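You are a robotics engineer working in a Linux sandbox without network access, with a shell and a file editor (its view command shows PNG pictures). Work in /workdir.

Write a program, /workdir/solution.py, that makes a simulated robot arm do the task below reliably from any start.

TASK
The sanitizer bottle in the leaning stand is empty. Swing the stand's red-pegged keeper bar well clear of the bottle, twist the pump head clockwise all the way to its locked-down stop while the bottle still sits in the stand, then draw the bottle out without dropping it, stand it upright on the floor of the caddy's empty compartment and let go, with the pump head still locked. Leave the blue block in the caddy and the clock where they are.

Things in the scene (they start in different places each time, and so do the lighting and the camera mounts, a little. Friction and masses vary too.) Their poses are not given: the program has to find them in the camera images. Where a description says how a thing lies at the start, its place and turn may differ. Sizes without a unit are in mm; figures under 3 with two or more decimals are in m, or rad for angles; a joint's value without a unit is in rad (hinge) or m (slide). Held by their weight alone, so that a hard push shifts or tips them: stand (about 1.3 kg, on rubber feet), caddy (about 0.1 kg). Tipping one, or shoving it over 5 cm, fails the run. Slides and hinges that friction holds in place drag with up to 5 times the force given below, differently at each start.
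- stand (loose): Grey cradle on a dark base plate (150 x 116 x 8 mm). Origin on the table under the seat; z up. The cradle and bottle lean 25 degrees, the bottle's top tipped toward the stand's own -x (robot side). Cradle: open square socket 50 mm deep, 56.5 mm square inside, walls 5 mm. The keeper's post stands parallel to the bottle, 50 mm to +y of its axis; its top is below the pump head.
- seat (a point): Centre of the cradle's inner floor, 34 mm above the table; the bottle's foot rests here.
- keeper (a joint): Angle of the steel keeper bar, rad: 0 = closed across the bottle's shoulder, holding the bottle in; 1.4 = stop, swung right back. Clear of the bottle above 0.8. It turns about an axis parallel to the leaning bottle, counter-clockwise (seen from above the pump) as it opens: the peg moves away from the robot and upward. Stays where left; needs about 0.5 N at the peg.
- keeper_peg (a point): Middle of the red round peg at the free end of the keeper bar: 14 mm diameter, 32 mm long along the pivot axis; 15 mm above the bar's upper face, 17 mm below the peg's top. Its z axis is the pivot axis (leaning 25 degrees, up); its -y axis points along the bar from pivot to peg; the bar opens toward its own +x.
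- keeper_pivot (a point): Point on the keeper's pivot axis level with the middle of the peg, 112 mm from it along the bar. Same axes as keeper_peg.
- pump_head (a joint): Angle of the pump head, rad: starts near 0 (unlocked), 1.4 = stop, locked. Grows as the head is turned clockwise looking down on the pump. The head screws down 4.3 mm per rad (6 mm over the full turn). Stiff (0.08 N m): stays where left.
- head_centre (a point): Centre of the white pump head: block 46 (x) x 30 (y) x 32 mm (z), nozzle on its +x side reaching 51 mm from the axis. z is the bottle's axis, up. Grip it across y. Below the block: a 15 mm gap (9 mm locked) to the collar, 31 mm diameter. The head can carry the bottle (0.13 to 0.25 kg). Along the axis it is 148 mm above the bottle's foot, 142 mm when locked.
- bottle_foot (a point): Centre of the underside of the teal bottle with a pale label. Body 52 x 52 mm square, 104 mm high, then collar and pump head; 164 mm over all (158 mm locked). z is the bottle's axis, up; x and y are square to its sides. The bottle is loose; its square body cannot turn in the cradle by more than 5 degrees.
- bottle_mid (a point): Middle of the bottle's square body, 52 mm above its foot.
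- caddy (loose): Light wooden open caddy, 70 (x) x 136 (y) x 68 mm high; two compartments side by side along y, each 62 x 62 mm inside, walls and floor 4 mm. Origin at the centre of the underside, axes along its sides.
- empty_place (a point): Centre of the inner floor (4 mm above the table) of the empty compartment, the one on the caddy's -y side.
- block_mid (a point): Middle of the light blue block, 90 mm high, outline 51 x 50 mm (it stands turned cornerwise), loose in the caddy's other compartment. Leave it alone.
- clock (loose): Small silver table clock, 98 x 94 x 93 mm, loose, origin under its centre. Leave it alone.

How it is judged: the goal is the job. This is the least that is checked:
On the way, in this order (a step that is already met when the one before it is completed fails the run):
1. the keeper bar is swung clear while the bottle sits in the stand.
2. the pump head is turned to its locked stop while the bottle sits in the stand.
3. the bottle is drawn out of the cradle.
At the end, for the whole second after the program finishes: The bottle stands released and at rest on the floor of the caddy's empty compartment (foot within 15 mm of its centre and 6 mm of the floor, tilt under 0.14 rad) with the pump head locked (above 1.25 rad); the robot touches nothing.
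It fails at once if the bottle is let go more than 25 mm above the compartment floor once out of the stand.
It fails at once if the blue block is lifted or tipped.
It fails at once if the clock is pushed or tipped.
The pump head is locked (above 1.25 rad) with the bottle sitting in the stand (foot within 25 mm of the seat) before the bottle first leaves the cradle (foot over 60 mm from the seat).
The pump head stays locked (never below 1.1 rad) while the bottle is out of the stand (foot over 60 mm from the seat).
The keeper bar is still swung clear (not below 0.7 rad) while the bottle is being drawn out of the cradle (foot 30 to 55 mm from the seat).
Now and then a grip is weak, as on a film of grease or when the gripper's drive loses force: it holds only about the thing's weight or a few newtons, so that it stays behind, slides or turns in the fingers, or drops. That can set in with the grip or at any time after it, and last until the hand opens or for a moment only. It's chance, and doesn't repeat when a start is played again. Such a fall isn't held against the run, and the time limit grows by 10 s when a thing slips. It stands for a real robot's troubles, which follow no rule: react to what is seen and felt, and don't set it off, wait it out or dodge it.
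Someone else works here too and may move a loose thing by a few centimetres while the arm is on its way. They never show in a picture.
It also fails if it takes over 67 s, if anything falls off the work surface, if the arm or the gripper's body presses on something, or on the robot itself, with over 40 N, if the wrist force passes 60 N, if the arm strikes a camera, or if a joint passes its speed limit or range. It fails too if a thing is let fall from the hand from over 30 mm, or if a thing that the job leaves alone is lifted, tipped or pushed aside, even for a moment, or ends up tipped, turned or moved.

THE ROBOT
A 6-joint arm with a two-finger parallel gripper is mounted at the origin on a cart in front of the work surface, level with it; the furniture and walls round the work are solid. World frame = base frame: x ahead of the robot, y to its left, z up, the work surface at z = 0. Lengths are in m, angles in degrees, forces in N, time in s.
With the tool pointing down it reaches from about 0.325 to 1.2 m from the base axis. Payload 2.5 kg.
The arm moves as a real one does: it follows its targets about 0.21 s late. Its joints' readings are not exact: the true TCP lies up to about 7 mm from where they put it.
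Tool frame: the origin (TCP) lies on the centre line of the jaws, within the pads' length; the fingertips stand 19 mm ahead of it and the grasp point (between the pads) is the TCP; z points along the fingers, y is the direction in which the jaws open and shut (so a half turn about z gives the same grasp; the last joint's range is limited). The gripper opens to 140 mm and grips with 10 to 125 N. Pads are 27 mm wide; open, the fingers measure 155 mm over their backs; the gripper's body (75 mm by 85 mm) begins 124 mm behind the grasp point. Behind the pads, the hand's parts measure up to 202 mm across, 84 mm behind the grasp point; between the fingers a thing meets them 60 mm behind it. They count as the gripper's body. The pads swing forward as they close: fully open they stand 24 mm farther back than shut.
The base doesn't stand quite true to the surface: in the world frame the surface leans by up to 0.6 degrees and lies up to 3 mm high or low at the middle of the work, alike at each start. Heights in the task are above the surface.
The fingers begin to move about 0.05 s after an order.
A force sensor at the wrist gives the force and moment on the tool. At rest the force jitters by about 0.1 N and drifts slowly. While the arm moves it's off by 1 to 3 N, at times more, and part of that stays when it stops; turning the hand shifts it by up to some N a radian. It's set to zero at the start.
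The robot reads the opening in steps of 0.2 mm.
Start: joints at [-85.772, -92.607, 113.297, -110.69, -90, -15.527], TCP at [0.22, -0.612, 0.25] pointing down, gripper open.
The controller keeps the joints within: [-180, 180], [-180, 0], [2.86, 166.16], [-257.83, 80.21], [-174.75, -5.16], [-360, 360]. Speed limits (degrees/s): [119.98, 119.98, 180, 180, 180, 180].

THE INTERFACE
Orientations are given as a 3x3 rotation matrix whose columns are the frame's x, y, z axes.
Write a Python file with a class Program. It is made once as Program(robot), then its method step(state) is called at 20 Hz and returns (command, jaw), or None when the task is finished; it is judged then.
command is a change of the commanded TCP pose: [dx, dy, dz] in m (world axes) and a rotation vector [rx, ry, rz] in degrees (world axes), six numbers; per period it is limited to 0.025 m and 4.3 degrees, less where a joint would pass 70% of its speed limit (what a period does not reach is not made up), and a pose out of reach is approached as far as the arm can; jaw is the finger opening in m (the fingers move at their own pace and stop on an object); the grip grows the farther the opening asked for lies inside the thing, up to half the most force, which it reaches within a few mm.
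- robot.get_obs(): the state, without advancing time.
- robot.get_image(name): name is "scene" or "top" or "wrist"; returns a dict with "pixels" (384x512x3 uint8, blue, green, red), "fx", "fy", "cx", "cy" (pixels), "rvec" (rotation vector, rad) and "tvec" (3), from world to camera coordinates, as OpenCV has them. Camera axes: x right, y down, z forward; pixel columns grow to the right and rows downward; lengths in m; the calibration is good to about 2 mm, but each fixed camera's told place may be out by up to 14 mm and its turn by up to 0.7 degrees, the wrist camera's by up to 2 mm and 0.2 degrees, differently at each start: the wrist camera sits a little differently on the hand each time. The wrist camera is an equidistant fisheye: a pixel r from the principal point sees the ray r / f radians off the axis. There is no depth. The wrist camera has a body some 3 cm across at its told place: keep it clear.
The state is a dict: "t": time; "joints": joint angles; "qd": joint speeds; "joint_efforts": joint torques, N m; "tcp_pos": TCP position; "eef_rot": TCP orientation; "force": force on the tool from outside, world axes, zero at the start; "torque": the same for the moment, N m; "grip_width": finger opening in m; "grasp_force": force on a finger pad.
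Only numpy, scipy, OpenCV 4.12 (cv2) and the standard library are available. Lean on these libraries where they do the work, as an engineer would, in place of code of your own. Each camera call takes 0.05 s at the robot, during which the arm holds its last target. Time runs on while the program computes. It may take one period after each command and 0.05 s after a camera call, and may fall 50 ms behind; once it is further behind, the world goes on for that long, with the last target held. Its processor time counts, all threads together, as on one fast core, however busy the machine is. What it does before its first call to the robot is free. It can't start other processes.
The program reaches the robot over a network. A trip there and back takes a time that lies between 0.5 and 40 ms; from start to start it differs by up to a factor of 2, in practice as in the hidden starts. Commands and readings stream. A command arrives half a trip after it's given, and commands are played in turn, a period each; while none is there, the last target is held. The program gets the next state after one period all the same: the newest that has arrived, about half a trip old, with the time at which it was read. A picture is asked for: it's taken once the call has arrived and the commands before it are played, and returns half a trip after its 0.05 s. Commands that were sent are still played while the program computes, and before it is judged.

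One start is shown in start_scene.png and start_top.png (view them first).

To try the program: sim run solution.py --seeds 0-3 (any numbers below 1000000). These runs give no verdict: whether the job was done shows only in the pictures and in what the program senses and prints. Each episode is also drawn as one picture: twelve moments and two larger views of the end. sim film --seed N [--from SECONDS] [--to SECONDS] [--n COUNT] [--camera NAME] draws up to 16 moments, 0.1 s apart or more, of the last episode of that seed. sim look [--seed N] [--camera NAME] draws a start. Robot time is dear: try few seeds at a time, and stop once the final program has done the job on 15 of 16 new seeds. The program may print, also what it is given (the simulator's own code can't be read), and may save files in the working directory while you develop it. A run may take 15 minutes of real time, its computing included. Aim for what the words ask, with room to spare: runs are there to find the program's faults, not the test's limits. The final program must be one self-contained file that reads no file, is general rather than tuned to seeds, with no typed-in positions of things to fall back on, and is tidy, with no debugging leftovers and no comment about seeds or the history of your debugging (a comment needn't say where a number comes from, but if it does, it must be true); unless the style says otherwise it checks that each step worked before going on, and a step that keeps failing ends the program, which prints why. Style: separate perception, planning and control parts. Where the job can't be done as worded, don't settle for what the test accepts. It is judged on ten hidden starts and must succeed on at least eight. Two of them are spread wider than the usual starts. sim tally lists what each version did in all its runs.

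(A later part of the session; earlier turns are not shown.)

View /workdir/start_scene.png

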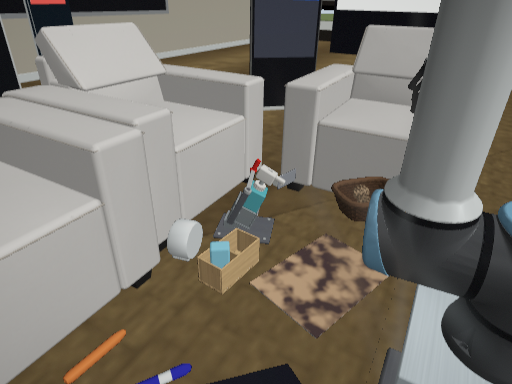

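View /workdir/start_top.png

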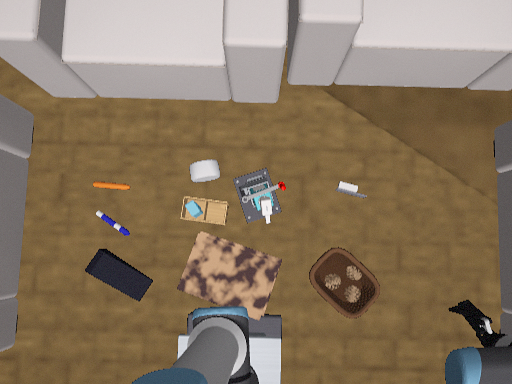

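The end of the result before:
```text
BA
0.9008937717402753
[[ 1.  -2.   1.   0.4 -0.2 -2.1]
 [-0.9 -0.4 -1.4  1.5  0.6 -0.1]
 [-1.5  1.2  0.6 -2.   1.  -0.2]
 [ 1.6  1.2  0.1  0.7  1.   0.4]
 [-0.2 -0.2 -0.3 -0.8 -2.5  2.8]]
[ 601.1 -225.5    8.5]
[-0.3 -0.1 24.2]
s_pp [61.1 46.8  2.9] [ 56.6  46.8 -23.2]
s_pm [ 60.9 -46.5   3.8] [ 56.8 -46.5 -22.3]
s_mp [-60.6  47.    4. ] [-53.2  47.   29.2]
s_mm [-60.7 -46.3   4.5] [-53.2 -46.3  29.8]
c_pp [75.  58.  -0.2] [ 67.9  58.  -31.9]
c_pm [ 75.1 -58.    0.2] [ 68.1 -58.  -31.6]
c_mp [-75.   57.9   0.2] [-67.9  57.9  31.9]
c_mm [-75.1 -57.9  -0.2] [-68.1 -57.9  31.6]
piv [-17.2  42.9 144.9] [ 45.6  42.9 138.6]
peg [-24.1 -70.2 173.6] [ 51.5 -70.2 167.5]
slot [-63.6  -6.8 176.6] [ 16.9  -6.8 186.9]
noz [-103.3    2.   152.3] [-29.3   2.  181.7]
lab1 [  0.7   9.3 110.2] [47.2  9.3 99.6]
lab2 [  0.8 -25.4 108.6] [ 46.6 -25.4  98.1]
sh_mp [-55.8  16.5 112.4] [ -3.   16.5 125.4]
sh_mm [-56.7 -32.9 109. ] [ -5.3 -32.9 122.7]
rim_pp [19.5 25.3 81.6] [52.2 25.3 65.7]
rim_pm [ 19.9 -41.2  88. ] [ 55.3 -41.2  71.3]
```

```bash
cd /workdir; cat > kin.py <<'E'
import numpy as np
from scipy.spatial.transform import Rotation as Ro
def fk(q,tool=0.0):
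    d=[.1807,0,0,.17415,.11985,.11655+tool];a=[0,-.6127,-.57155,0,0,0];al=[np.pi/2,0,0,np.pi/2,-np.pi/2,0]
    T=np.diag([-1.,-1,1,1])
    for i in range(6):
        c,s,ca,sa=np.cos(q[i]),np.sin(q[i]),np.cos(al[i]),np.sin(al[i])
        T=T@np.array([[c,-s*ca,s*sa,a[i]*c],[s,c*ca,-c*sa,a[i]*s],[0,sa,ca,d[i]],[0,0,0,1]])
    return T
E
cat > an.py <<'E'
import pickle,numpy as np,cv2
from kin import *
np.set_printoptions(precision=3,suppress=True,linewidth=160)
for f in ('x0','x1'):
    log,tr=pickle.load(open('d/%s.pkl'%f,'rb'))
    S=[l[2] for l in log]
    for s in S[1:5]:
        T=fk(np.radians(s['joints'])); print(T[:3,:3].T@(s['tcp_pos']-T[:3,3]),(T[:3,:3].T@s['eef_rot']).ravel())
    for key in ('force','torque'):
        A=np.vstack([np.c_[s['eef_rot'],np.eye(3)] for s in S]); b=np.concatenate([s[key] for s in S]); x=np.linalg.lstsq(A,b,rcond=None)[0]; print(key,x,'\n',(b-A@x).reshape(-1,3).T)
        if key=='force':
            r=np.array([s[key]-s['eef_rot']@x[:3]-x[3:] for s,_,_ in tr]); print(r[::8].T.round(1))
        else:
            print(np.array([s['eef_rot'].T@s[key] for s,_,_ in tr])[::8,2])
    print([round(np.linalg.norm(s['tcp_pos']-p)*1e3,1) for s,p,R in tr[85:125]])
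    print([(round(s['t'],2),round(s['grip_width']*1e3)) for s,p,R in tr if .031<s['grip_width']<.139])
log=pickle.load(open('d/x0.pkl','rb'))[0]
for i,pts in((4,[(285,200),(250,180),(300,240),(340,165),(240,240),(260,195),(100,100)]),(10,[(200,190),(225,175),(280,180),(250,155)])):
    im=log[i][1]['pixels']
    for x,y in pts: print(im[y,x],cv2.cvtColor(im,cv2.COLOR_BGR2HSV)[y,x])
E
python3 an.py
```

```text
[0.    0.    0.224] [ 0.  1.  0. -1.  0.  0.  0. -0.  1.]
[-0.     0.     0.224] [ 0.  1. -0. -1.  0. -0. -0.  0.  1.]
[-0.     0.     0.224] [ 0.  1.  0. -1.  0. -0. -0. -0.  1.]
[-0.    -0.     0.224] [ 0.  1. -0. -1.  0. -0. -0. -0.  1.]
force [ 3.992 -1.147 -3.384 -2.449  3.422 -3.325] 
 [[ 0.021  0.021  0.012 -0.04   0.01   0.01  -0.043  0.12  -0.077 -0.073  0.039]
 [-0.053 -0.053 -0.083  0.196  0.071  0.071  0.059 -0.126  0.021 -0.027 -0.076]
 [-0.059 -0.059 -0.109  0.047  0.096  0.096  0.179 -0.167 -0.158 -0.111  0.245]]
[[ 0.  -1.2 -0.9  0.5 -0.  -0.5  0.4 -0.2  2.4 -1.4  0.  -0.1  0.1 -0.1 -0.1 -0.1 -0.1 -0.1  0.2  0.1  0.2 -0.  -0.   0.3  0.4  0.3 -0.2  0.   0.1 -0.1  0.1
   0.1  0.3  0.5  0.3 -0.1 -0.2  0.4 -0.2 -0.8  0.2 -0.1  0.4  0.3]
 [-0.1 -0.  -0.3 -0.1  0.5  1.3  1.1  0.  -0.2 -0.2 -0.  -0.2 -0.2  0.1 -0.1  0.2  0.4 -0.   0.  -0.   0.1 -0.1  0.4  0.1  0.1 -0.1  0.1  0.3 -0.2  0.  -0.1
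   0.1  0.  -0.1  0.   0.  -1.6 -1.  -0.1  0.5  0.6 -0.   0.1  0.1]
 [-0.1  0.1 -0.4  0.4 -0.5 -0.2  0.1  0.   0.5 -0.4 -0.1  0.6 -0.6  0.1 -0.3  0.2 -0.8 -0.3 -0.2 -0.   0.   0.  -0.1 -0.2  0.  -0.2  0.1 -0.  -0.1 -0.2  0.2
   0.5 -0.2  0.2 -0.  -0.2  0.   0.7 -1.  -0.4  0.1 -0.1  0.7 -0.7]]
torque [ 0.105 -0.271 -0.057 -0.089  0.056 -0.013] 
 [[-0.194 -0.194  0.024  0.026  0.027  0.027  0.263 -0.084  0.036  0.033  0.036]
 [-0.044 -0.044 -0.33   0.647  0.645  0.645  0.106 -0.078 -0.908 -0.313 -0.325]
 [-0.041 -0.041  0.038 -0.025 -0.013 -0.013 -0.077  0.038  0.067  0.034  0.034]]
[-0.003  0.012 -0.015 -0.017 -0.054 -0.075 -0.078 -0.081 -0.074 -0.059 -0.061 -0.065 -0.058 -0.058 -0.052 -0.051 -0.017 -0.013  0.002 -0.005  0.015  0.006
 -0.02  -0.049 -0.075 -0.102 -0.097 -0.091 -0.103 -0.087 -0.102 -0.106 -0.111 -0.11  -0.096 -0.089 -0.098 -0.083 -0.09  -0.086 -0.082 -0.079 -0.082 -0.078]
[np.float64(9.3), np.float64(15.3), np.float64(21.3), np.float64(26.9), np.float64(31.1), np.float64(33.8), np.float64(34.7), np.float64(33.5), np.float64(30.2), np.float64(24.8), np.float64(18.6), np.float64(13.0), np.float64(8.6), np.float64(5.4), np.float64(3.4), np.float64(2.1), np.float64(1.3), np.float64(0.8), np.float64(0.5), np.float64(0.3), np.float64(0.2), np.float64(0.1), np.float64(0.1), np.float64(0.4), np.float64(0.8), np.float64(1.4), np.float64(2.0), np.float64(2.7), np.float64(3.5), np.float64(4.2), np.float64(4.8), np.float64(5.5), np.float64(6.1), np.float64(6.6), np.float64(7.1), np.float64(7.5), np.float64(7.9), np.float64(8.2), np.float64(8.5), np.float64(8.6)]
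[(5.86, 134), (5.91, 122), (5.96, 109), (6.01, 97), (6.06, 84), (6.11, 72), (6.16, 59), (6.21, 47), (6.26, 34), (8.22, 36), (8.28, 48), (8.32, 61), (8.38, 73), (8.43, 86), (8.47, 98), (8.53, 111), (8.57, 123), (8.62, 136)]
[0.    0.    0.224] [ 0.  1. -0. -1.  0. -0. -0.  0.  1.]
[0.    0.    0.224] [ 0.  1. -0. -1.  0.  0.  0.  0.  1.]
[0.    0.    0.224] [ 0.  1. -0. -1.  0. -0. -0.  0.  1.]
[0.    0.    0.224] [ 0.  1.  0. -1.  0. -0. -0. -0.  1.]
force [-5.302 -3.088  0.671 -1.204 -6.039  0.688] 
 [[ 0.09   0.09  -0.047  0.145 -0.104 -0.104 -0.104  0.166  0.025 -0.155 -0.002]
 [ 0.005  0.005 -0.051 -0.038  0.096  0.096 -0.083 -0.058 -0.13   0.168 -0.01 ]
 [-0.017 -0.017 -0.063  0.043  0.126  0.126 -0.091  0.052 -0.098 -0.023 -0.038]]
[[ 0.1 -0.3 -0.3 -0.7  0.3 -0.6 -0.8  0.9  0.7 -0.2 -0.2  2.5 -1.6 -0.2 -0.3 -0.1 -0.1 -0.  -0.2 -0.7  0.1  0.4 -0.1  0.1  0.3  0.1 -0.3 -0.4  0.   0.  -0.3
  -0.   0.2 -0.5 -0.1  0.1  0.2  0.   0.   0.2 -0.6  0.1  0.3 -0.2 -0.1  0.3 -0.1]
 [ 0.  -0.5 -0.6 -0.2  0.5  0.2 -0.1  0.1 -0.2  0.4  0.   0.  -0.1  0.1 -0.  -0.2  0.2  0.   0.  -0.2 -0.   0.1 -0.1 -0.2  0.7  0.3 -0.2 -0.3 -0.4  0.3  0.2
  -0.  -0.1 -0.2  0.1  0.2 -0.3  0.  -0.1  1.   0.2 -0.6 -1.1  0.1 -0.1  0.  -0.1]
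 [-0.  -0.7 -0.6 -0.4 -0.4  0.1 -0.1 -0.2 -0.3 -0.1 -0.  -0.1 -0.6 -0.1  0.7 -0.7  0.1 -0.  -0.4 -0.2  0.3 -0.2 -0.1  0.3 -0.1 -0.3 -0.1  0.1  0.4 -0.2  0.1
  -0.1  0.1 -0.1  0.1  0.4 -0.3 -0.2 -0.1 -0.3 -0.4  0.2 -0.  -0.1  1.7 -1.9  0.2]]
torque [ 0.181 -0.461  0.009 -0.28   0.093  0.016] 
 [[-0.215 -0.215  0.032  0.04   0.048  0.048  0.257 -0.092  0.051  0.027  0.019]
 [-0.079 -0.079 -0.315  0.672  0.661  0.661  0.113 -0.073 -0.902 -0.321 -0.338]
 [-0.006 -0.006  0.05  -0.09  -0.097 -0.097 -0.046  0.078  0.116  0.049  0.048]]
[-0.     0.007  0.002  0.005 -0.017 -0.02  -0.033 -0.044 -0.058 -0.059 -0.044 -0.051 -0.027 -0.031 -0.032 -0.032 -0.037 -0.024 -0.015 -0.011  0.011  0.
 -0.    -0.003  0.007 -0.006 -0.019 -0.045 -0.071 -0.086 -0.093 -0.099 -0.105 -0.107 -0.095 -0.087 -0.067 -0.066 -0.061 -0.059 -0.048 -0.062 -0.052 -0.055
 -0.049 -0.053 -0.056]
[np.float64(21.3), np.float64(29.8), np.float64(37.6), np.float64(43.6), np.float64(47.4), np.float64(48.7), np.float64(47.1), np.float64(42.6), np.float64(35.1), np.float64(26.3), np.float64(18.4), np.float64(12.0), np.float64(7.4), np.float64(4.5), np.float64(2.7), np.float64(1.7), np.float64(1.0), np.float64(0.6), np.float64(0.4), np.float64(0.2), np.float64(0.1), np.float64(1.1), np.float64(4.4), np.float64(9.4), np.float64(15.3), np.float64(21.4), np.float64(26.9), np.float64(31.1), np.float64(33.8), np.float64(34.6), np.float64(33.4), np.float64(30.2), np.float64(24.8), np.float64(18.5), np.float64(13.0), np.float64(8.6), np.float64(5.4), np.float64(3.3), np.float64(2.0), np.float64(1.2)]
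[(6.99, 134), (7.04, 122), (7.09, 109), (7.14, 97), (7.19, 84), (7.24, 72), (7.29, 59), (7.34, 47), (7.39, 34), (9.36, 36), (9.41, 48), (9.46, 61), (9.51, 73), (9.56, 86), (9.61, 98), (9.66, 111), (9.71, 123), (9.76, 136)]
[187 187 132] [ 90  75 187]
[143 141 139] [105   7 143]
[196 208 206] [ 35  15 208]
[ 54  66 150] [  4 163 150]
[132 126 115] [101  33 132]
[188 191 189] [ 50   4 191]
[ 72 118 147] [ 18 130 147]
[228 217 155] [ 95  82 228]
[136 186 216] [ 19  94 216]
[131 196 225] [ 21 107 225]
[ 87 137 169] [ 18 124 169]
```

```bash
cd /workdir; cat > p1.py <<'E'
"""Open the stand's keeper, lock the pump head, and move the bottle to the caddy.

Parts of this file, in order:
  geometry    rigid transforms and the shapes of the things
  perception  fits those shapes to edges in the camera pictures
  planning    turns the poses of things into poses of the hand
  control     streams motions to the arm and watches force and grip
  task        the steps of the job, their checks and their retries

Units are m, rad, N and s. Poses are 4x4 matrices in the world frame.
"""
from dataclasses import dataclass
from itertools import product

import cv2
import numpy as np
from scipy.optimize import least_squares
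from scipy.spatial.transform import Rotation

cv2.setNumThreads(1)
norm = np.linalg.norm
inv = np.linalg.inv
rad = np.radians


class Failed(Exception):
    """The job cannot go on; the message says why."""


# ------------------------------------------------------------------ geometry

def shift(x=0.0, y=0.0, z=0.0):
    pose = np.eye(4)
    pose[:3, 3] = x, y, z
    return pose


def turn(x=0.0, y=0.0, z=0.0):
    """The rotation with the given rotation vector."""
    pose = np.eye(4)
    pose[:3, :3] = cv2.Rodrigues(np.array([x, y, z], float))[0]
    return pose


def apply(pose, points):
    return points @ pose[:3, :3].T + pose[:3, 3]


def difference(start, end):
    """Translation and rotation vector, in world axes, from one pose to another."""
    rotation = Rotation.from_matrix(end[:3, :3] @ start[:3, :3].T)
    return end[:3, 3] - start[:3, 3], rotation.as_rotvec()


def displaced(pose, offset=(0, 0, 0), rotvec=(0, 0, 0)):
    """The pose moved and turned about its own origin, in world axes."""
    result = turn(*rotvec) @ pose
    result[:3, 3] = pose[:3, 3] + offset
    return result


def heading(pose):
    return np.arctan2(pose[1, 0], pose[0, 0])


def tilt(pose):
    return np.arccos(np.clip(pose[2, 2], -1, 1))


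LEAN = rad(25)
SEAT = shift(z=0.034) @ turn(y=-LEAN)       # in the stand's frame
PIVOT = shift(0.0245, 0.050)                # in the seat's frame
BAR_LENGTH = 0.112
BAR_TOP = 0.114
PEG_TOP = BAR_TOP + 0.032
HEAD_HEIGHT = 0.148
HEAD_PITCH = 0.0043
HEAD_STOP = 1.4
HEAD_WIDTH = 0.030
BODY_WIDTH = 0.052
BODY_HEIGHT = 0.104
CADDY_HEIGHT = 0.068
EMPTY_PLACE = shift(0, -0.033, 0.004)       # in the caddy's frame
BLOCK_TOP = np.array([0, 0.033, 0.094])     # in the caddy's frame


@dataclass(eq=False)
class Part:
    """A convex piece of a thing."""
    points: np.ndarray      # their convex hull is the shape
    cue: str = None         # the colour cue that is higher inside its outline than outside
    solid: bool = True      # whether it hides what lies behind it


def box(x, y, z, radius=0.0):
    """Hull points of a box with the given ranges and rounded edges."""
    corners = np.array(list(product(*[(lo + radius, hi - radius) for lo, hi in (x, y, z)])))
    if not radius:
        return corners
    outward = np.array(list(product((-1, 1), repeat=3)))
    fan = np.array([d for d in product((0, 1), repeat=3) if any(d)], float)
    fan /= norm(fan, axis=1, keepdims=True)
    return (corners[:, None] + radius * outward[:, None] * fan).reshape(-1, 3)


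def cylinder(x, y, z, radius):
    angles = np.linspace(0, 2 * np.pi, 20, endpoint=False)
    return np.array([(x + radius * np.cos(a), y + radius * np.sin(a), h) for a in angles for h in z])


def plus_minus(half):
    return -half, half


PLATE = Part(box((-0.085, 0.065), (-0.050, 0.066), (0.0, 0.008)), "slate")
CRADLE = Part(box(plus_minus(0.033), plus_minus(0.033), (-0.010, 0.050)))
POST = Part(cylinder(0, 0, (0.0, BAR_TOP), 0.008))
HUB = Part(cylinder(0, 0, (0.106, 0.117), 0.0095), "pale")
BAR = Part(box(plus_minus(0.005), (-BAR_LENGTH, 0), (0.108, BAR_TOP)), "pale")
PEG_FLANGE = Part(cylinder(0, -BAR_LENGTH, (0.108, 0.116), 0.0095), "red")
PEG = Part(cylinder(0, -BAR_LENGTH, (BAR_TOP, PEG_TOP), 0.007), "red")
BODY = Part(box(plus_minus(0.026), plus_minus(0.026), (0, BODY_HEIGHT), 0.003), "teal")
COLLAR = Part(cylinder(0, 0, (BODY_HEIGHT, 0.117), 0.0155))
HEAD = Part(box(plus_minus(0.023), plus_minus(0.015), plus_minus(0.016), 0.003), "pale")
NOZZLE = Part(box((0.020, 0.051), plus_minus(0.007), (0.004, 0.014), 0.002), "pale")
RIM = Part(box(plus_minus(0.035), plus_minus(0.068), (CADDY_HEIGHT,) * 2), "wood", False)
OPENING = Part(box(plus_minus(0.031), plus_minus(0.031), (CADDY_HEIGHT,) * 2), "shade", False)
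BLOCK = Part(cylinder(*BLOCK_TOP[:2], (0.004, BLOCK_TOP[2]), 0.024))


def head_pose(foot, angle):
    """The pump head's frame; unlocked, its nozzle points along the bottle's -x."""
    return foot @ shift(z=HEAD_HEIGHT - HEAD_PITCH * angle) @ turn(z=np.pi - angle)


def bottle_parts(foot, angle):
    head = head_pose(foot, angle)
    return [(BODY, foot), (COLLAR, foot), (HEAD, head), (NOZZLE, head)]


def standing(x, y, z, yaw, lean_x, lean_y):
    return shift(x, y, z) @ turn(lean_x, lean_y) @ turn(z=yaw)


class Stand:
    """The stand with the bottle in it.

    Values: x, y, z, yaw, two leans, keeper angle, head angle, and the bottle's play
    in the cradle (two shifts and three turns).
    """
    KEEPER, HEAD = 6, 7
    SPREAD = np.array([0.02, 0.02, 0.006, 0.2, 0.006, 0.006, 0.2, 0.2,
                       0.001, 0.001, 0.02, 0.02, 0.04])

    def __init__(self, values):
        self.values = np.array(values, float)
        self.keeper, self.head_angle = self.values[6:8]
        self.pose = standing(*self.values[:6])
        self.seat = self.pose @ SEAT
        self.foot = self.seat @ shift(*self.values[8:10]) @ turn(*self.values[10:])

    def bar(self, angle):
        return self.seat @ PIVOT @ turn(z=angle)

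    def parts(self):
        bar = self.bar(self.keeper)
        return ([(PLATE, self.pose), (CRADLE, self.seat)]
                + [(part, bar) for part in (POST, HUB, BAR, PEG_FLANGE, PEG)]
                + bottle_parts(self.foot, self.head_angle))


class Caddy:
    """Values: x, y, z, yaw, two leans."""
    SPREAD = np.array([0.02, 0.02, 0.004, 0.2, 0.004, 0.004])

    def __init__(self, values):
        self.values = np.array(values, float)
        self.pose = standing(*self.values)
        self.place = self.pose @ EMPTY_PLACE

    def parts(self):
        return [(RIM, self.pose), (BLOCK, self.pose),
                (OPENING, self.pose @ shift(y=-0.033)), (OPENING, self.pose @ shift(y=0.033))]


class Bottle:
    """The bottle on its own. Values: the foot's place and rotation vector, head angle."""
    SPREAD = np.array([0.01, 0.01, 0.01, 0.1, 0.1, 0.1, 0.05])

    def __init__(self, values):
        self.values = np.array(values, float)
        self.foot = shift(*self.values[:3]) @ turn(*self.values[3:6])
        self.head_angle = self.values[6]

    @classmethod
    def at(cls, foot, head_angle=HEAD_STOP):
        return cls(np.r_[foot[:3, 3], Rotation.from_matrix(foot[:3, :3]).as_rotvec(), head_angle])

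    def parts(self):
        return bottle_parts(self.foot, self.head_angle)


def varied(thing, index, choices):
    """Copies of a thing with one of its values set to each choice."""
    return [type(thing)(np.r_[thing.values[:index], c, thing.values[index + 1:]]) for c in choices]


# ---------------------------------------------------------------- perception

class View:
    """One picture, with its camera model and colour cues."""

    def __init__(self, image, fisheye):
        self.fisheye = fisheye
        self.focal = np.array([image["fx"], image["fy"]])
        self.centre = np.array([image["cx"], image["cy"]])
        self.from_world = shift(*np.ravel(image["tvec"])) @ turn(*np.ravel(image["rvec"]))
        self.eye = inv(self.from_world)[:3, 3]
        self.pixels = np.ascontiguousarray(image["pixels"])
        blue, green, red = cv2.split(self.pixels.astype(np.float32))
        self.cues = {"red": red - np.maximum(green, blue),
                     "teal": np.minimum(green, blue) - red,
                     "slate": blue - red,
                     "pale": np.minimum(np.minimum(blue, green), red),
                     "wood": (red + green) / 2,
                     "shade": -(red + green) / 2}
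        black = (np.maximum(np.maximum(blue, green), red) < 52).astype(np.uint8)
        fingers = cv2.morphologyEx(black, cv2.MORPH_OPEN, np.ones((5, 5), np.uint8))
        self.clear = 1 - cv2.dilate(fingers, np.ones((7, 7), np.uint8))

    def project(self, points):
        local = apply(self.from_world, points)
        if self.fisheye:
            radius = np.hypot(local[..., 0], local[..., 1]) + 1e-12
            scale = np.arctan2(radius, local[..., 2]) / radius
        else:
            scale = 1 / local[..., 2]
        return local[..., :2] * scale[..., None] * self.focal + self.centre

    def at_height(self, pixel, height):
        """The point at the given height that a pixel sees."""
        xy = (pixel - self.centre) / self.focal
        angle = norm(xy)
        ray = np.r_[xy * np.sinc(angle / np.pi), np.cos(angle)] if self.fisheye else np.r_[xy, 1]
        ray = self.from_world[:3, :3].T @ ray
        return self.eye + ray * (height - self.eye[2]) / ray[2]

    def blobs(self, mask, height, least_area):
        """Centres of the mask's blobs within the arm's reach, the largest first."""
        _, _, stats, centres = cv2.connectedComponentsWithStats(mask.astype(np.uint8))
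        areas = stats[1:, cv2.CC_STAT_AREA]
        points = [self.at_height(centres[1 + i], height) for i in np.argsort(-areas) if areas[i] >= least_area]
        return [p for p in points if p[0] > 0 and 0.3 < norm(p[:2]) < 1.1]


def sample(image, pixels):
    pixels = pixels.astype(np.float32)
    return cv2.remap(image, pixels[..., 0], pixels[..., 1], cv2.INTER_LINEAR)


def hidden_by(part, pose, eye, points):
    """Which points lie behind the part's bounding box, seen from the eye."""
    to_local = inv(pose)
    start = apply(to_local, eye)
    rays = apply(to_local, points) - start + 1e-12
    bounds = np.array([part.points.min(0) - 0.001, part.points.max(0) + 0.001])
    crossings = (bounds[:, None] - start) / rays
    enter, leave = crossings.min(0).max(1), crossings.max(0).min(1)
    return (enter < leave) & (enter < 1)


class Outline:
    """Points on the visible outlines of a thing's parts, with their outward image normals."""

    def __init__(self, view, thing, others=(), spacing=0.003):
        parts = thing.parts()
        solids = [(p, pose) for p, pose in parts + [q for o in others for q in o.parts()] if p.solid]
        pieces = [(i, *self.silhouette(view, part, pose, spacing))
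                  for i, (part, pose) in enumerate(parts) if part.cue]
        owner = np.concatenate([np.full(len(points), i) for i, points, _ in pieces])
        local = np.concatenate([points for _, points, _ in pieces])
        along = np.concatenate([tangents for _, _, tangents in pieces])
        self.owner, self.local = owner, local
        world = self.placed(thing)
        pixels = view.project(world)
        tangent = view.project(world + 1e-4 * along) - pixels
        normals = tangent[:, ::-1] * [1, -1] / norm(tangent, axis=1, keepdims=True)
        part_of = np.array([part for part, _ in parts])[owner]
        seen = sample(view.clear, pixels[None])[0] > 0
        for part, pose in solids:
            seen &= (part_of == part) | ~hidden_by(part, pose, view.eye, world)
        self.owner, self.local, self.part_of = owner[seen], local[seen], part_of[seen]
        self.world, self.pixels, self.normals = world[seen], pixels[seen], normals[seen]
        self.cue = np.array([part.cue for part in self.part_of])

    @staticmethod
    def silhouette(view, part, pose, spacing):
        """Evenly spaced silhouette points in the part's frame, and their tangents in the world."""
        seen = apply(view.from_world @ pose, part.points)
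        flat = (seen[:, :2] / np.maximum(seen[:, 2:], 1e-3)).astype(np.float32)
        ring = cv2.convexHull(flat, returnPoints=False).ravel()
        ring = np.r_[ring, ring[0]]
        corners = part.points[ring]
        sides = np.diff(corners, axis=0)
        distance = np.r_[0, np.cumsum(norm(np.diff(flat[ring], axis=0), axis=1))]
        stations = np.arange(0.5, distance[-1] * seen[:, 2].mean() / spacing) * spacing / seen[:, 2].mean()
        side, fraction = np.divmod(np.interp(stations, distance, np.arange(len(ring))), 1)
        side = np.minimum(side.astype(int), len(sides) - 1)
        tangents = sides[side] / norm(sides[side], axis=1, keepdims=True)
        return corners[side] + fraction[:, None] * sides[side], tangents @ pose[:3, :3].T

    def placed(self, thing):
        poses = np.array([pose for _, pose in thing.parts()])[self.owner]
        return np.einsum("nij,nj->ni", poses[:, :3, :3], self.local) + poses[:, :3, 3]

    def contrast(self, view, pixels, gap):
        """Cue just inside minus cue just outside, for an array (points, trials, 2) of pixels."""
        result = np.zeros(pixels.shape[:2], np.float32)
        for cue in set(self.cue):
            rows = self.cue == cue
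            step = gap * self.normals[rows, None]
            result[rows] = sample(view.cues[cue], pixels[rows] - step) - sample(view.cues[cue], pixels[rows] + step)
        return result

    def edges(self, view, reach):
        """For each point, the offset along its normal of the best edge, and whether there is one."""
        offsets = np.arange(-reach, reach + 0.01, 0.25)
        trials = self.pixels[:, None] + offsets[:, None] * self.normals[:, None]
        contrast = self.contrast(view, trials, 0.75)
        peak = np.zeros(contrast.shape, bool)
        peak[:, 1:-1] = (contrast[:, 1:-1] >= contrast[:, :-2]) & (contrast[:, 1:-1] > contrast[:, 2:])
        merit = peak * np.clip(contrast, 0, 60) * np.exp(-0.5 * (offsets / reach * 1.5) ** 2)
        best = merit.argmax(1)
        around = np.abs(offsets - offsets[best, None]) <= 1
        top = contrast[np.arange(len(best)), best]
        weights = around * np.maximum(contrast - 0.6 * top[:, None], 0) + 1e-9
        return weights @ offsets / weights.sum(1), (merit.max(1) > 0) & (top > 12)


def search(view, guesses, others=(), reach=0.0, step=0.004):
    """The guess, shifted over the surface by up to the reach, whose outline best fits the picture."""
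    ticks = np.arange(-round(reach / step), round(reach / step) + 1) * step
    shifts = np.array(list(product(ticks, ticks, [0])))
    best, best_score = guesses[0], -np.inf
    for guess in guesses:
        outline = Outline(view, guess, others, spacing=0.006)
        if not len(outline.world):
            continue
        pixels = view.project(outline.world[:, None] + shifts)
        scores = np.tanh(outline.contrast(view, pixels, 1.5) / 40).sum(0) / (len(pixels) + 30)
        if scores.max() > best_score:
            best_score = scores.max()
            best = type(guess)(np.r_[guess.values[:3] + shifts[scores.argmax()], guess.values[3:]])
    return best


def refine(view, thing, others=(), reaches=(5, 3, 2), spread=None):
    """Fit a thing's values to the edges near its outline; sets how well each part is supported."""
    kind, prior = type(thing), thing.values
    spread = kind.SPREAD if spread is None else spread
    for reach in reaches:
        outline = Outline(view, thing, others)
        if len(outline.world) < 10:
            break
        offsets, found = outline.edges(view, reach)
        targets = outline.pixels + offsets[:, None] * outline.normals

        def residuals(scaled):
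            pixels = view.project(outline.placed(kind(prior + scaled * spread)))
            misses = found * ((pixels - targets) * outline.normals).sum(1) / (reach / 4)
            return np.r_[np.sign(misses) * np.sqrt(np.log1p(misses ** 2)), scaled]

        fit = least_squares(residuals, (thing.values - prior) / spread, max_nfev=6, xtol=1e-3, ftol=1e-3)
        thing = kind(prior + fit.x * spread)
    outline = Outline(view, thing, others)
    matched = np.zeros(len(outline.world), bool)
    if len(matched):
        offsets, found = outline.edges(view, 2)
        matched = found & (np.abs(offsets) < 1.1)
    thing.support = {part: matched[outline.part_of == part].sum() / max((outline.part_of == part).sum(), 8)
                     for part, _ in thing.parts() if part.cue}
    return thing
E
cat > viz.py <<'E'
import cv2,numpy as np
def draw(S,view,things,size=200,k=4,others=()):
    os_=[S.Outline(view,t,[o for o in things if o is not t]) for t in things]
    allp=np.concatenate([o.pixels for o in os_]+[np.zeros((0,2))])
    c=(allp.min(0)+allp.max(0))/2 if len(allp) else np.array([256,192])
    x=int(np.clip(c[0]-size/2,0,512-size)); y=int(np.clip(c[1]-size/2,0,384-size))
    im=cv2.resize(view.pixels[y:y+size,x:x+size],None,fx=k,fy=k,interpolation=cv2.INTER_CUBIC)
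    for o in os_:
        if not len(o.pixels): continue
        off,f=o.edges(view,2); ok=f&(abs(off)<1.1)
        for p,g in zip(o.pixels,ok):
            q=((p-[x,y]+.5)*k-.5)*16; cv2.circle(im,(int(q[0]),int(q[1])),24,(0,255,0) if g else (255,0,255),-1,cv2.LINE_AA,4)
    return im
def sheet(ims,n,name='m.png'):
    ims=[cv2.resize(i,ims[0].shape[1::-1]) for i in ims]
    while len(ims)%n: ims.append(ims[0]*0)
    cv2.imwrite(name,np.vstack([np.hstack(ims[i:i+n]) for i in range(0,len(ims),n)]))
def sup(S,t):
    nm={v:k for k,v in vars(S).items() if isinstance(v,S.Part)}
    return ' '.join('%s %.2f'%(nm[p],s) for p,s in t.support.items())
E
cat > t1.py <<'E'
import p1 as S,pickle,time,numpy as np
from viz import *
np.set_printoptions(precision=1,suppress=True,linewidth=160)
ims=[]
for f in('x0','x1'):
    log,_=pickle.load(open('d/%s.pkl'%f,'rb'))
    v=S.View(log[0][1],False); t=time.time()
    pegs=v.blobs((v.cues['red']>70)&(v.cues['red']>0.5*v.pixels[...,2]),.16,8); blks=v.blobs(v.cues['teal']>30,.094,40); print(pegs,blks)
    g=[]
    for yaw in np.radians(np.arange(-60,61,6)):
        s=S.Stand(np.r_[0,0,0,yaw,np.zeros(9)]); p=S.apply(s.bar(0),np.array([0,-.112,.13])); g.append(S.Stand(np.r_[pegs[0][:2]-p[:2],s.values[2:]]))
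    s=S.refine(v,S.search(v,g,reach=.012)); print(time.time()-t,s.values*1e3,sup(S,s)); ims.append(draw(S,v,[s],100,6))
    g=[]
    for b in blks:
      for yaw in np.radians(np.arange(-60,61,6)):
        g.append(S.Caddy(np.r_[b[:2]-S.apply(S.turn(z=yaw),S.BLOCK_TOP)[:2],0,yaw,0,0]))
    c=S.refine(v,S.search(v,g,reach=.012,step=.003),reaches=(2,2)); print(time.time()-t,c.values*1e3,sup(S,c)); ims.append(draw(S,v,[c],100,6))
    for i in (2,4,6,7,8):
        v=S.View(log[i][1],True); t=time.time()
        s=S.Stand(np.r_[s.values[:2],0,s.values[3],0,0,s.values[6:8],np.zeros(5)])
        s=S.search(v,S.varied(s,3,s.values[3]+np.radians([-6,0,6])),reach=.04); t1=time.time()-t
        s=S.refine(v,s); print(i,'%.2f %.2f'%(t1,time.time()-t),s.values*1e3,sup(S,s))
        if i in(4,7,8): ims.append(draw(S,v,[s],200,3))
    for i in (9,10):
        v=S.View(log[i][1],True); t=time.time()
        c=S.search(v,S.varied(S.Caddy(np.r_[c.values[:2],0,c.values[3],0,0]),3,c.values[3]+np.radians([-6,-3,0,3,6])),reach=.04,step=.003); c=S.refine(v,c,reaches=(3,2,2)); print(i,time.time()-t,c.values*1e3,sup(S,c))
    ims.append(draw(S,v,[c],200,3))
sheet(ims,3)
E
OMP_NUM_THREADS=1 python3 t1.py
```

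View /workdir/m.png

```text
[array([ 0.6, -0.3,  0.2])] [array([ 0.1, -0.7,  0.1]), array([0.6, 0.2, 0.1]), array([ 0.6, -0.2,  0.1]), array([ 0.6, -0.2,  0.1])]
0.07165050506591797 [ 600.  -216.   -12.1  422.7   -0.8    2.8   54.8  170.7    0.6   -0.6   -8.3    1.7   17.3] PLATE 1.00 HUB 0.87 BAR 1.00 PEG_FLANGE 0.75 PEG 1.00 BODY 0.89 HEAD 0.69 NOZZLE 1.00
0.17207002639770508 [593.2 217.7  -3.  -60.8  -0.7  -0.1] RIM 0.99 OPENING 0.66
2 0.02 0.06 [ 613.2 -227.     3.2  422.     2.9  -10.2   52.2  182.1    0.7   -0.2   -8.7  -15.3    2. ] PLATE 1.00 HUB 0.73 BAR 0.95 PEG_FLANGE 1.00 PEG 0.85 BODY 1.00 HEAD 0.75 NOZZLE 1.00
4 0.02 0.05 [ 614.4 -229.1    5.7  423.7   -6.8   -6.4   52.2  172.5    1.3   -0.5   -4.   -13.2    4.2] PLATE 1.00 HUB 0.93 BAR 1.00 PEG_FLANGE 0.50 PEG 0.88 BODY 1.00 HEAD 0.58 NOZZLE 0.84
6 0.02 0.05 [ 615.9 -228.2    3.6  423.4   -0.4   -5.9   49.3  182.6    1.1   -0.2   -6.2  -14.5    1. ] PLATE 0.90 HUB 0.82 BAR 1.00 PEG_FLANGE 0.75 PEG 0.87 BODY 0.88 HEAD 0.83 NOZZLE 0.94
7 0.02 0.06 [ 612.5 -230.1    4.9  419.9   -2.8   -7.    52.2  182.3    1.1   -0.5   -6.4  -14.4   14. ] PLATE 1.00 HUB 0.92 BAR 0.97 PEG_FLANGE 0.75 PEG 0.88 BODY 1.00 HEAD 0.69 NOZZLE 1.00
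8 0.02 0.06 [ 612.7 -227.2    3.8  418.8    2.6   -8.2   49.7  175.8    0.7   -0.2   -8.7  -18.6    2.9] PLATE 1.00 HUB 0.73 BAR 0.89 PEG_FLANGE 1.00 PEG 0.90 BODY 1.00 HEAD 0.77 NOZZLE 1.00
9 0.051070451736450195 [604.2 208.3   2.9 -62.4  -1.2   0.3] RIM 1.00 OPENING 0.86
10 0.049161672592163086 [604.7 207.    2.2 -62.8  -1.5  -1.1] RIM 0.99 OPENING 0.82
[array([0.6, 0.1, 0.2])] [array([ 0.1, -0.7,  0.1]), array([ 0.6, -0.2,  0.1]), array([0.6, 0.1, 0.1])]
0.06833219528198242 [ 620.7  118.6   -4.5 -337.2   -4.6    2.3   86.1   13.7    0.4    0.6    2.6    1.7  -19.7] PLATE 0.99 HUB 1.00 BAR 1.00 PEG_FLANGE 1.00 PEG 1.00 BODY 1.00 HEAD 0.67 NOZZLE 1.00
0.1478135585784912 [ 641.6 -196.4    3.8  154.7   -0.3   -0.6] RIM 0.99 OPENING 0.69
2 0.02 0.05 [ 612.9  124.1    0.5 -326.5    5.    -7.5   82.9    3.6    0.9   -0.2   -5.   -15.1    3.9] PLATE 1.00 HUB 0.67 BAR 0.97 PEG_FLANGE 0.88 PEG 0.85 BODY 1.00 HEAD 0.85 NOZZLE 1.00
4 0.02 0.05 [ 614.4  123.2    1.  -321.3    1.6   -1.3   84.3   17.9    1.5    0.1    0.4  -21.8    1.1] PLATE 1.00 HUB 1.00 BAR 1.00 PEG_FLANGE 0.75 PEG 0.75 BODY 1.00 HEAD 0.79 NOZZLE 0.68
6 0.02 0.04 [ 614.1  123.8    0.7 -326.1    3.3   -4.8   85.2   -3.8    0.4    0.2   -1.2  -10.3   -8.9] PLATE 0.99 HUB 0.88 BAR 1.00 PEG_FLANGE 1.00 PEG 0.87 BODY 1.00 HEAD 0.77 NOZZLE 0.50
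7 0.02 0.05 [ 614.3  122.     1.8 -325.5    1.2   -2.    83.5    7.7    1.3   -0.1   -1.2  -16.2    0.2] PLATE 1.00 HUB 1.00 BAR 1.00 PEG_FLANGE 0.62 PEG 0.69 BODY 1.00 HEAD 0.83 NOZZLE 1.00
8 0.02 0.05 [ 612.9  123.5    1.2 -328.7    6.1   -7.1   82.6    2.4    0.6   -0.3   -7.3  -12.6    5.6] PLATE 0.99 HUB 0.54 BAR 0.93 PEG_FLANGE 0.88 PEG 0.89 BODY 1.00 HEAD 0.68 NOZZLE 1.00
9 0.048477888107299805 [ 639.6 -192.3    6.4  161.3    1.9    0.4] RIM 0.99 OPENING 0.87
10 0.049111366271972656 [ 639.2 -193.9    6.2  159.9    5.6    1.1] RIM 1.00 OPENING 0.87
```

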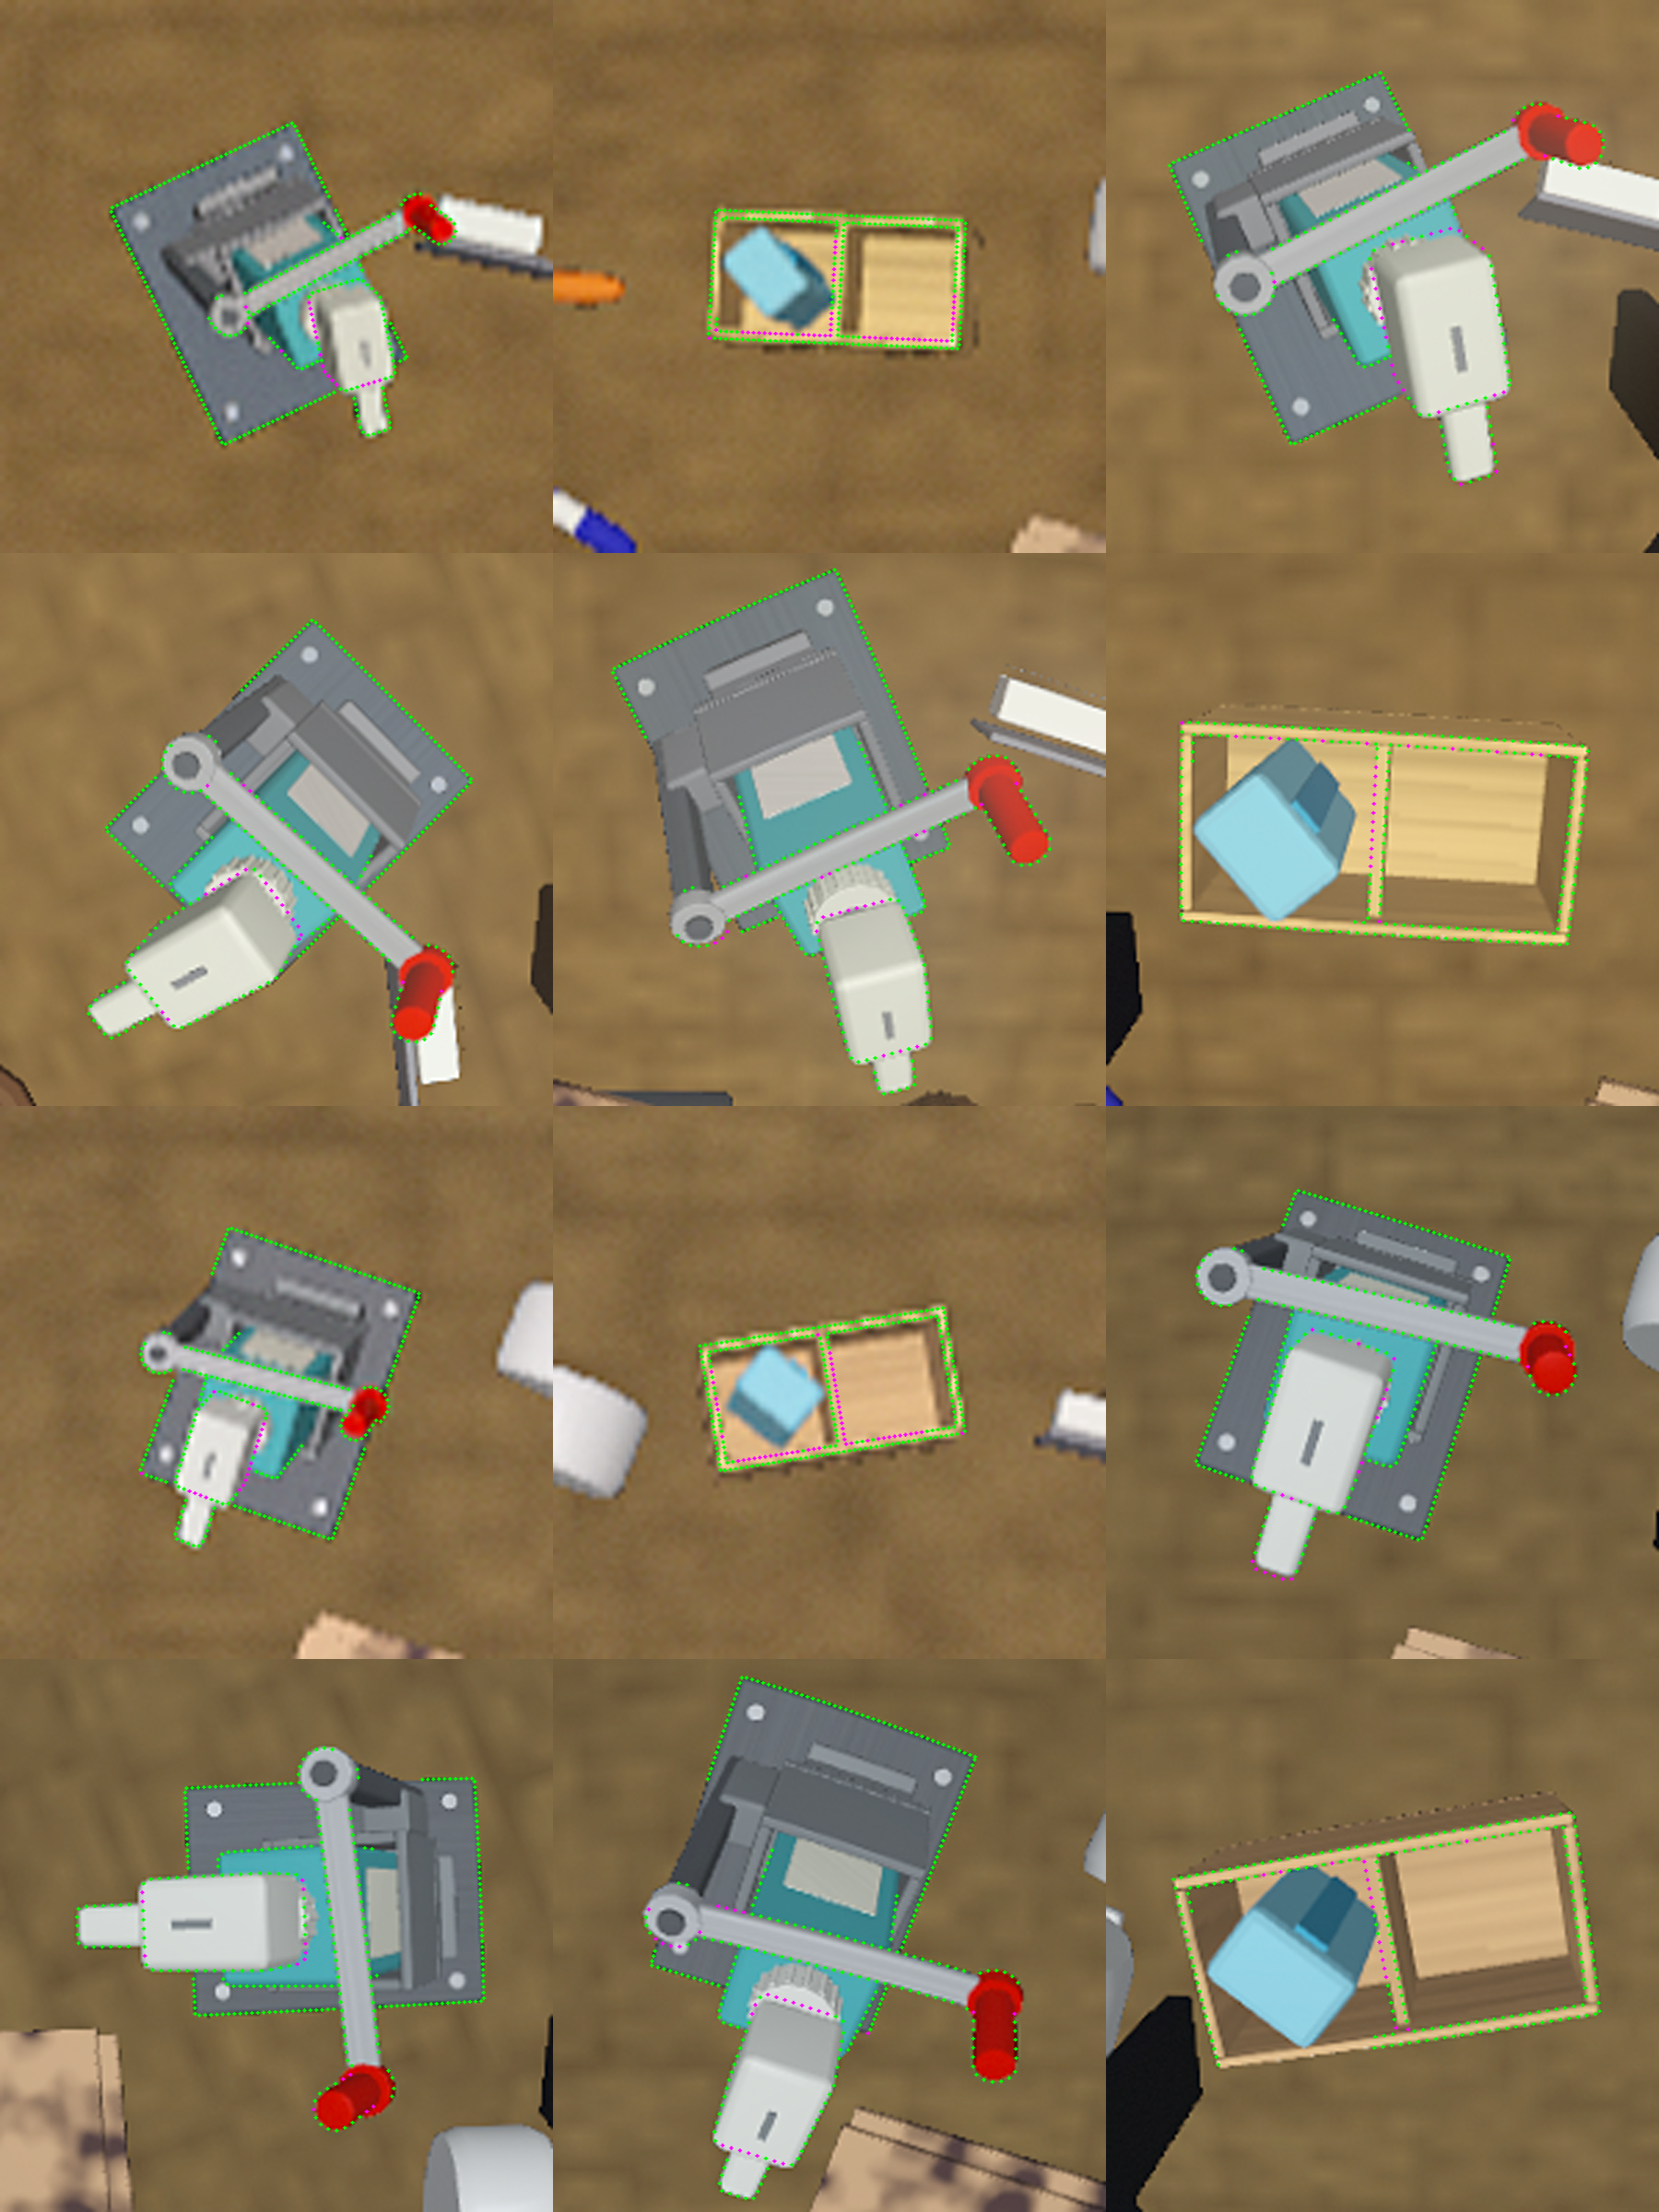

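```bash
cd /workdir; python3 - <<'E'
s=open('p1.py').read()
s=s.replace('''def hidden_by(part, pose, eye, points):
    """Which points lie behind the part's bounding box, seen from the eye."""''','''def depth_of(part, pose, eye, points):
    """Where each sight line meets the part's bounding box, as a share of the way to its point."""''')
s=s.replace("    return (enter < leave) & (enter < 1)\n","    return np.where(enter < leave, enter, np.inf)\n")
s=s.replace('''        for part, pose in solids:
            seen &= (part_of == part) | ~hidden_by(part, pose, view.eye, world)
''','''        cue = np.array([part.cue for part in part_of])
        for part, pose in solids:
            depth = depth_of(part, pose, view.eye, world)
            lost = np.where(cue == part.cue, np.isfinite(depth), depth < 1)
            seen &= (part_of == part) | ~lost
''')
s=s.replace("        self.cue = np.array([part.cue for part in self.part_of])\n","        self.cue = cue[seen]\n")
s=s.replace("(BODY_HEIGHT, 0.117), 0.0155))","(BODY_HEIGHT, 0.117), 0.0155), \"pale\")")
open('p1.py','w').write(s)
E
cat > cal.py <<'E'
import p1 as S,pickle,time,numpy as np
from p1 import *
from viz import *
np.set_printoptions(precision=1,suppress=True,linewidth=200)
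D=dict(px=24.5,py=50,plx=-10,ply=8,bt=114,bw=5,hr=9.5,ht=117,fr=9.5,ft=116,fb=108,br=3,her=3,nw=7,n0=4,n1=14,nr=2)
def setd(d):
    d={k:v/1e3 for k,v in d.items()}; globals().update(d)
    S.PIVOT=shift(px,py); PLATE.points=box((plx-.075,plx+.075),(ply-.058,ply+.058),(0,.008))
    HUB.points=cylinder(0,0,(bt-.008,ht),hr); BAR.points=box((-bw,bw),(-.112,0),(bt-.006,bt)); PEG_FLANGE.points=cylinder(0,-.112,(fb,ft),fr)
    PEG.points=cylinder(0,-.112,(bt,bt+.032),.007); BODY.points=box((-.026,.026),(-.026,.026),(0,.104),br); HEAD.points=box((-.023,.023),(-.015,.015),(-.016,.016),her)
    NOZZLE.points=box((.02,.051),(-nw,nw),(n0,n1),nr)
V=[]
for f,x in(('x0',[.613,-.228,.004,.422,0,0,.05,.18]),('x1',[.613,.123,.001,-.325,0,0,.085,.005])):
    log,_=pickle.load(open('d/%s.pkl'%f,'rb'))
    for i in (2,3,4,6,7,8):
        v=View(log[i][1],True); V.append([v,refine(v,Stand(np.r_[x,np.zeros(5)]))])
def cost(show=False):
    c=0
    for v,s in V:
        t=refine(v,Stand(np.r_[s.values[:4],0,0,s.values[6:8],np.zeros(5)]),reaches=(3,2)); o=Outline(v,t,spacing=.001); off,f=o.edges(v,2); c+=np.mean(np.log1p((off[f]/.5)**2))
        if show: print(t.values*1e3,sup(S,t))
    return c/len(V)
best=cost(); print(best)
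for st in (1,.5):
  for k in D:
    for sg in (1,-1):
        imp=False
        while 1:
            d=dict(D); d[k]+=sg*st
            if d[k]<=0 and k in('nr','br','her'): break
            setd(d); c=cost()
            if c<best-3e-4: best=c;D=d;imp=True
            else: break
        if imp: break
  print(best,D)
setd(D); cost(True)
E
OMP_NUM_THREADS=1 python3 cal.py
```

```text
0.28622189395524117
0.2398760012689791 {'px': 21.5, 'py': 50, 'plx': -11, 'ply': 8, 'bt': 115, 'bw': 5, 'hr': 9.5, 'ht': 116, 'fr': 9.5, 'ft': 116, 'fb': 109, 'br': 3, 'her': 3, 'nw': 7, 'n0': 9, 'n1': 13, 'nr': 2}
0.2320763674675831 {'px': 21.5, 'py': 50, 'plx': -11.5, 'ply': 8, 'bt': 115, 'bw': 5, 'hr': 9.5, 'ht': 116, 'fr': 9.5, 'ft': 116, 'fb': 109, 'br': 4.0, 'her': 3, 'nw': 7, 'n0': 9, 'n1': 12.5, 'nr': 2}
[ 614.6 -226.3    4.1  420.9   -0.4   -4.3   62.2  184.9   -0.9   -0.2   -8.5  -34.3    3.4] PLATE 1.00 HUB 0.90 BAR 0.94 PEG_FLANGE 1.00 PEG 1.00 BODY 1.00 COLLAR 0.25 HEAD 1.00 NOZZLE 1.00
[ 616.2 -228.     5.8  423.   -10.7    0.7   58.2  185.3    0.1   -0.6   -2.3  -31.4    1.1] PLATE 1.00 HUB 1.00 BAR 0.98 PEG_FLANGE 0.50 PEG 1.00 BODY 1.00 COLLAR 0.12 HEAD 0.83 NOZZLE 1.00
[ 615.8 -228.4    6.   423.9  -11.3    2.    54.3  184.    -0.1   -0.7   -3.3  -31.9    3. ] PLATE 0.99 HUB 1.00 BAR 1.00 PEG_FLANGE 0.62 PEG 1.00 BODY 1.00 COLLAR 0.12 HEAD 0.77 NOZZLE 1.00
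[ 617.2 -227.6    4.4  422.9   -6.5    1.5   53.7  183.8   -0.4   -0.4   -5.2  -32.4   -0.1] PLATE 0.90 HUB 1.00 BAR 1.00 PEG_FLANGE 0.75 PEG 0.90 BODY 0.88 COLLAR 0.00 HEAD 0.88 NOZZLE 1.00
[ 613.9 -229.5    5.3  419.1   -9.1    0.1   56.8  184.4   -0.5   -0.9   -5.9  -34.3    4.1] PLATE 1.00 HUB 1.00 BAR 1.00 PEG_FLANGE 0.62 PEG 1.00 BODY 1.00 COLLAR 0.38 HEAD 0.97 NOZZLE 1.00
[ 614.1 -226.5    4.8  417.4   -1.2   -1.8   59.2  181.5   -0.8   -0.1   -7.4  -41.     3.6] PLATE 1.00 HUB 1.00 BAR 0.94 PEG_FLANGE 1.00 PEG 1.00 BODY 1.00 COLLAR 0.00 HEAD 1.00 NOZZLE 1.00
[ 614.4  123.7    1.1 -327.9    5.6    1.5   89.9    7.1   -0.7   -0.4   -2.7  -36.6    4.6] PLATE 1.00 HUB 1.00 BAR 1.00 PEG_FLANGE 0.75 PEG 0.87 BODY 1.00 COLLAR 0.38 HEAD 1.00 NOZZLE 1.00
[ 615.8  123.4    1.1 -322.3    0.2    9.2   84.7   14.9   -0.     0.4    7.5  -34.3   -3.1] PLATE 1.00 HUB 1.00 BAR 0.97 PEG_FLANGE 0.62 PEG 0.38 BODY 1.00 COLLAR 0.12 HEAD 0.93 NOZZLE 1.00
[ 615.7  122.7    1.7 -321.2    3.     8.4   85.3   14.1    0.1    0.2    2.4  -34.3   -2.2] PLATE 1.00 HUB 1.00 BAR 1.00 PEG_FLANGE 0.75 PEG 0.88 BODY 1.00 COLLAR 0.00 HEAD 0.93 NOZZLE 1.00
[ 615.5  123.3    1.2 -326.5    6.5    4.8   86.9   11.3   -0.2    0.3   -0.2  -38.4   -1.1] PLATE 0.99 HUB 0.75 BAR 1.00 PEG_FLANGE 1.00 PEG 1.00 BODY 1.00 COLLAR 0.50 HEAD 0.94 NOZZLE 0.50
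[ 615.7  121.5    2.5 -326.2    2.5    7.7   86.3    9.    -0.2   -0.2    0.4  -34.6    1.5] PLATE 1.00 HUB 1.00 BAR 1.00 PEG_FLANGE 0.62 PEG 1.00 BODY 1.00 COLLAR 0.00 HEAD 1.00 NOZZLE 1.00
[ 614.3  123.1    2.1 -331.3    6.9    2.1   91.1    4.8   -0.7   -0.4   -2.9  -39.4    2.3] PLATE 0.98 HUB 0.80 BAR 0.93 PEG_FLANGE 0.75 PEG 1.00 BODY 1.00 COLLAR 0.12 HEAD 1.00 NOZZLE 1.00
```

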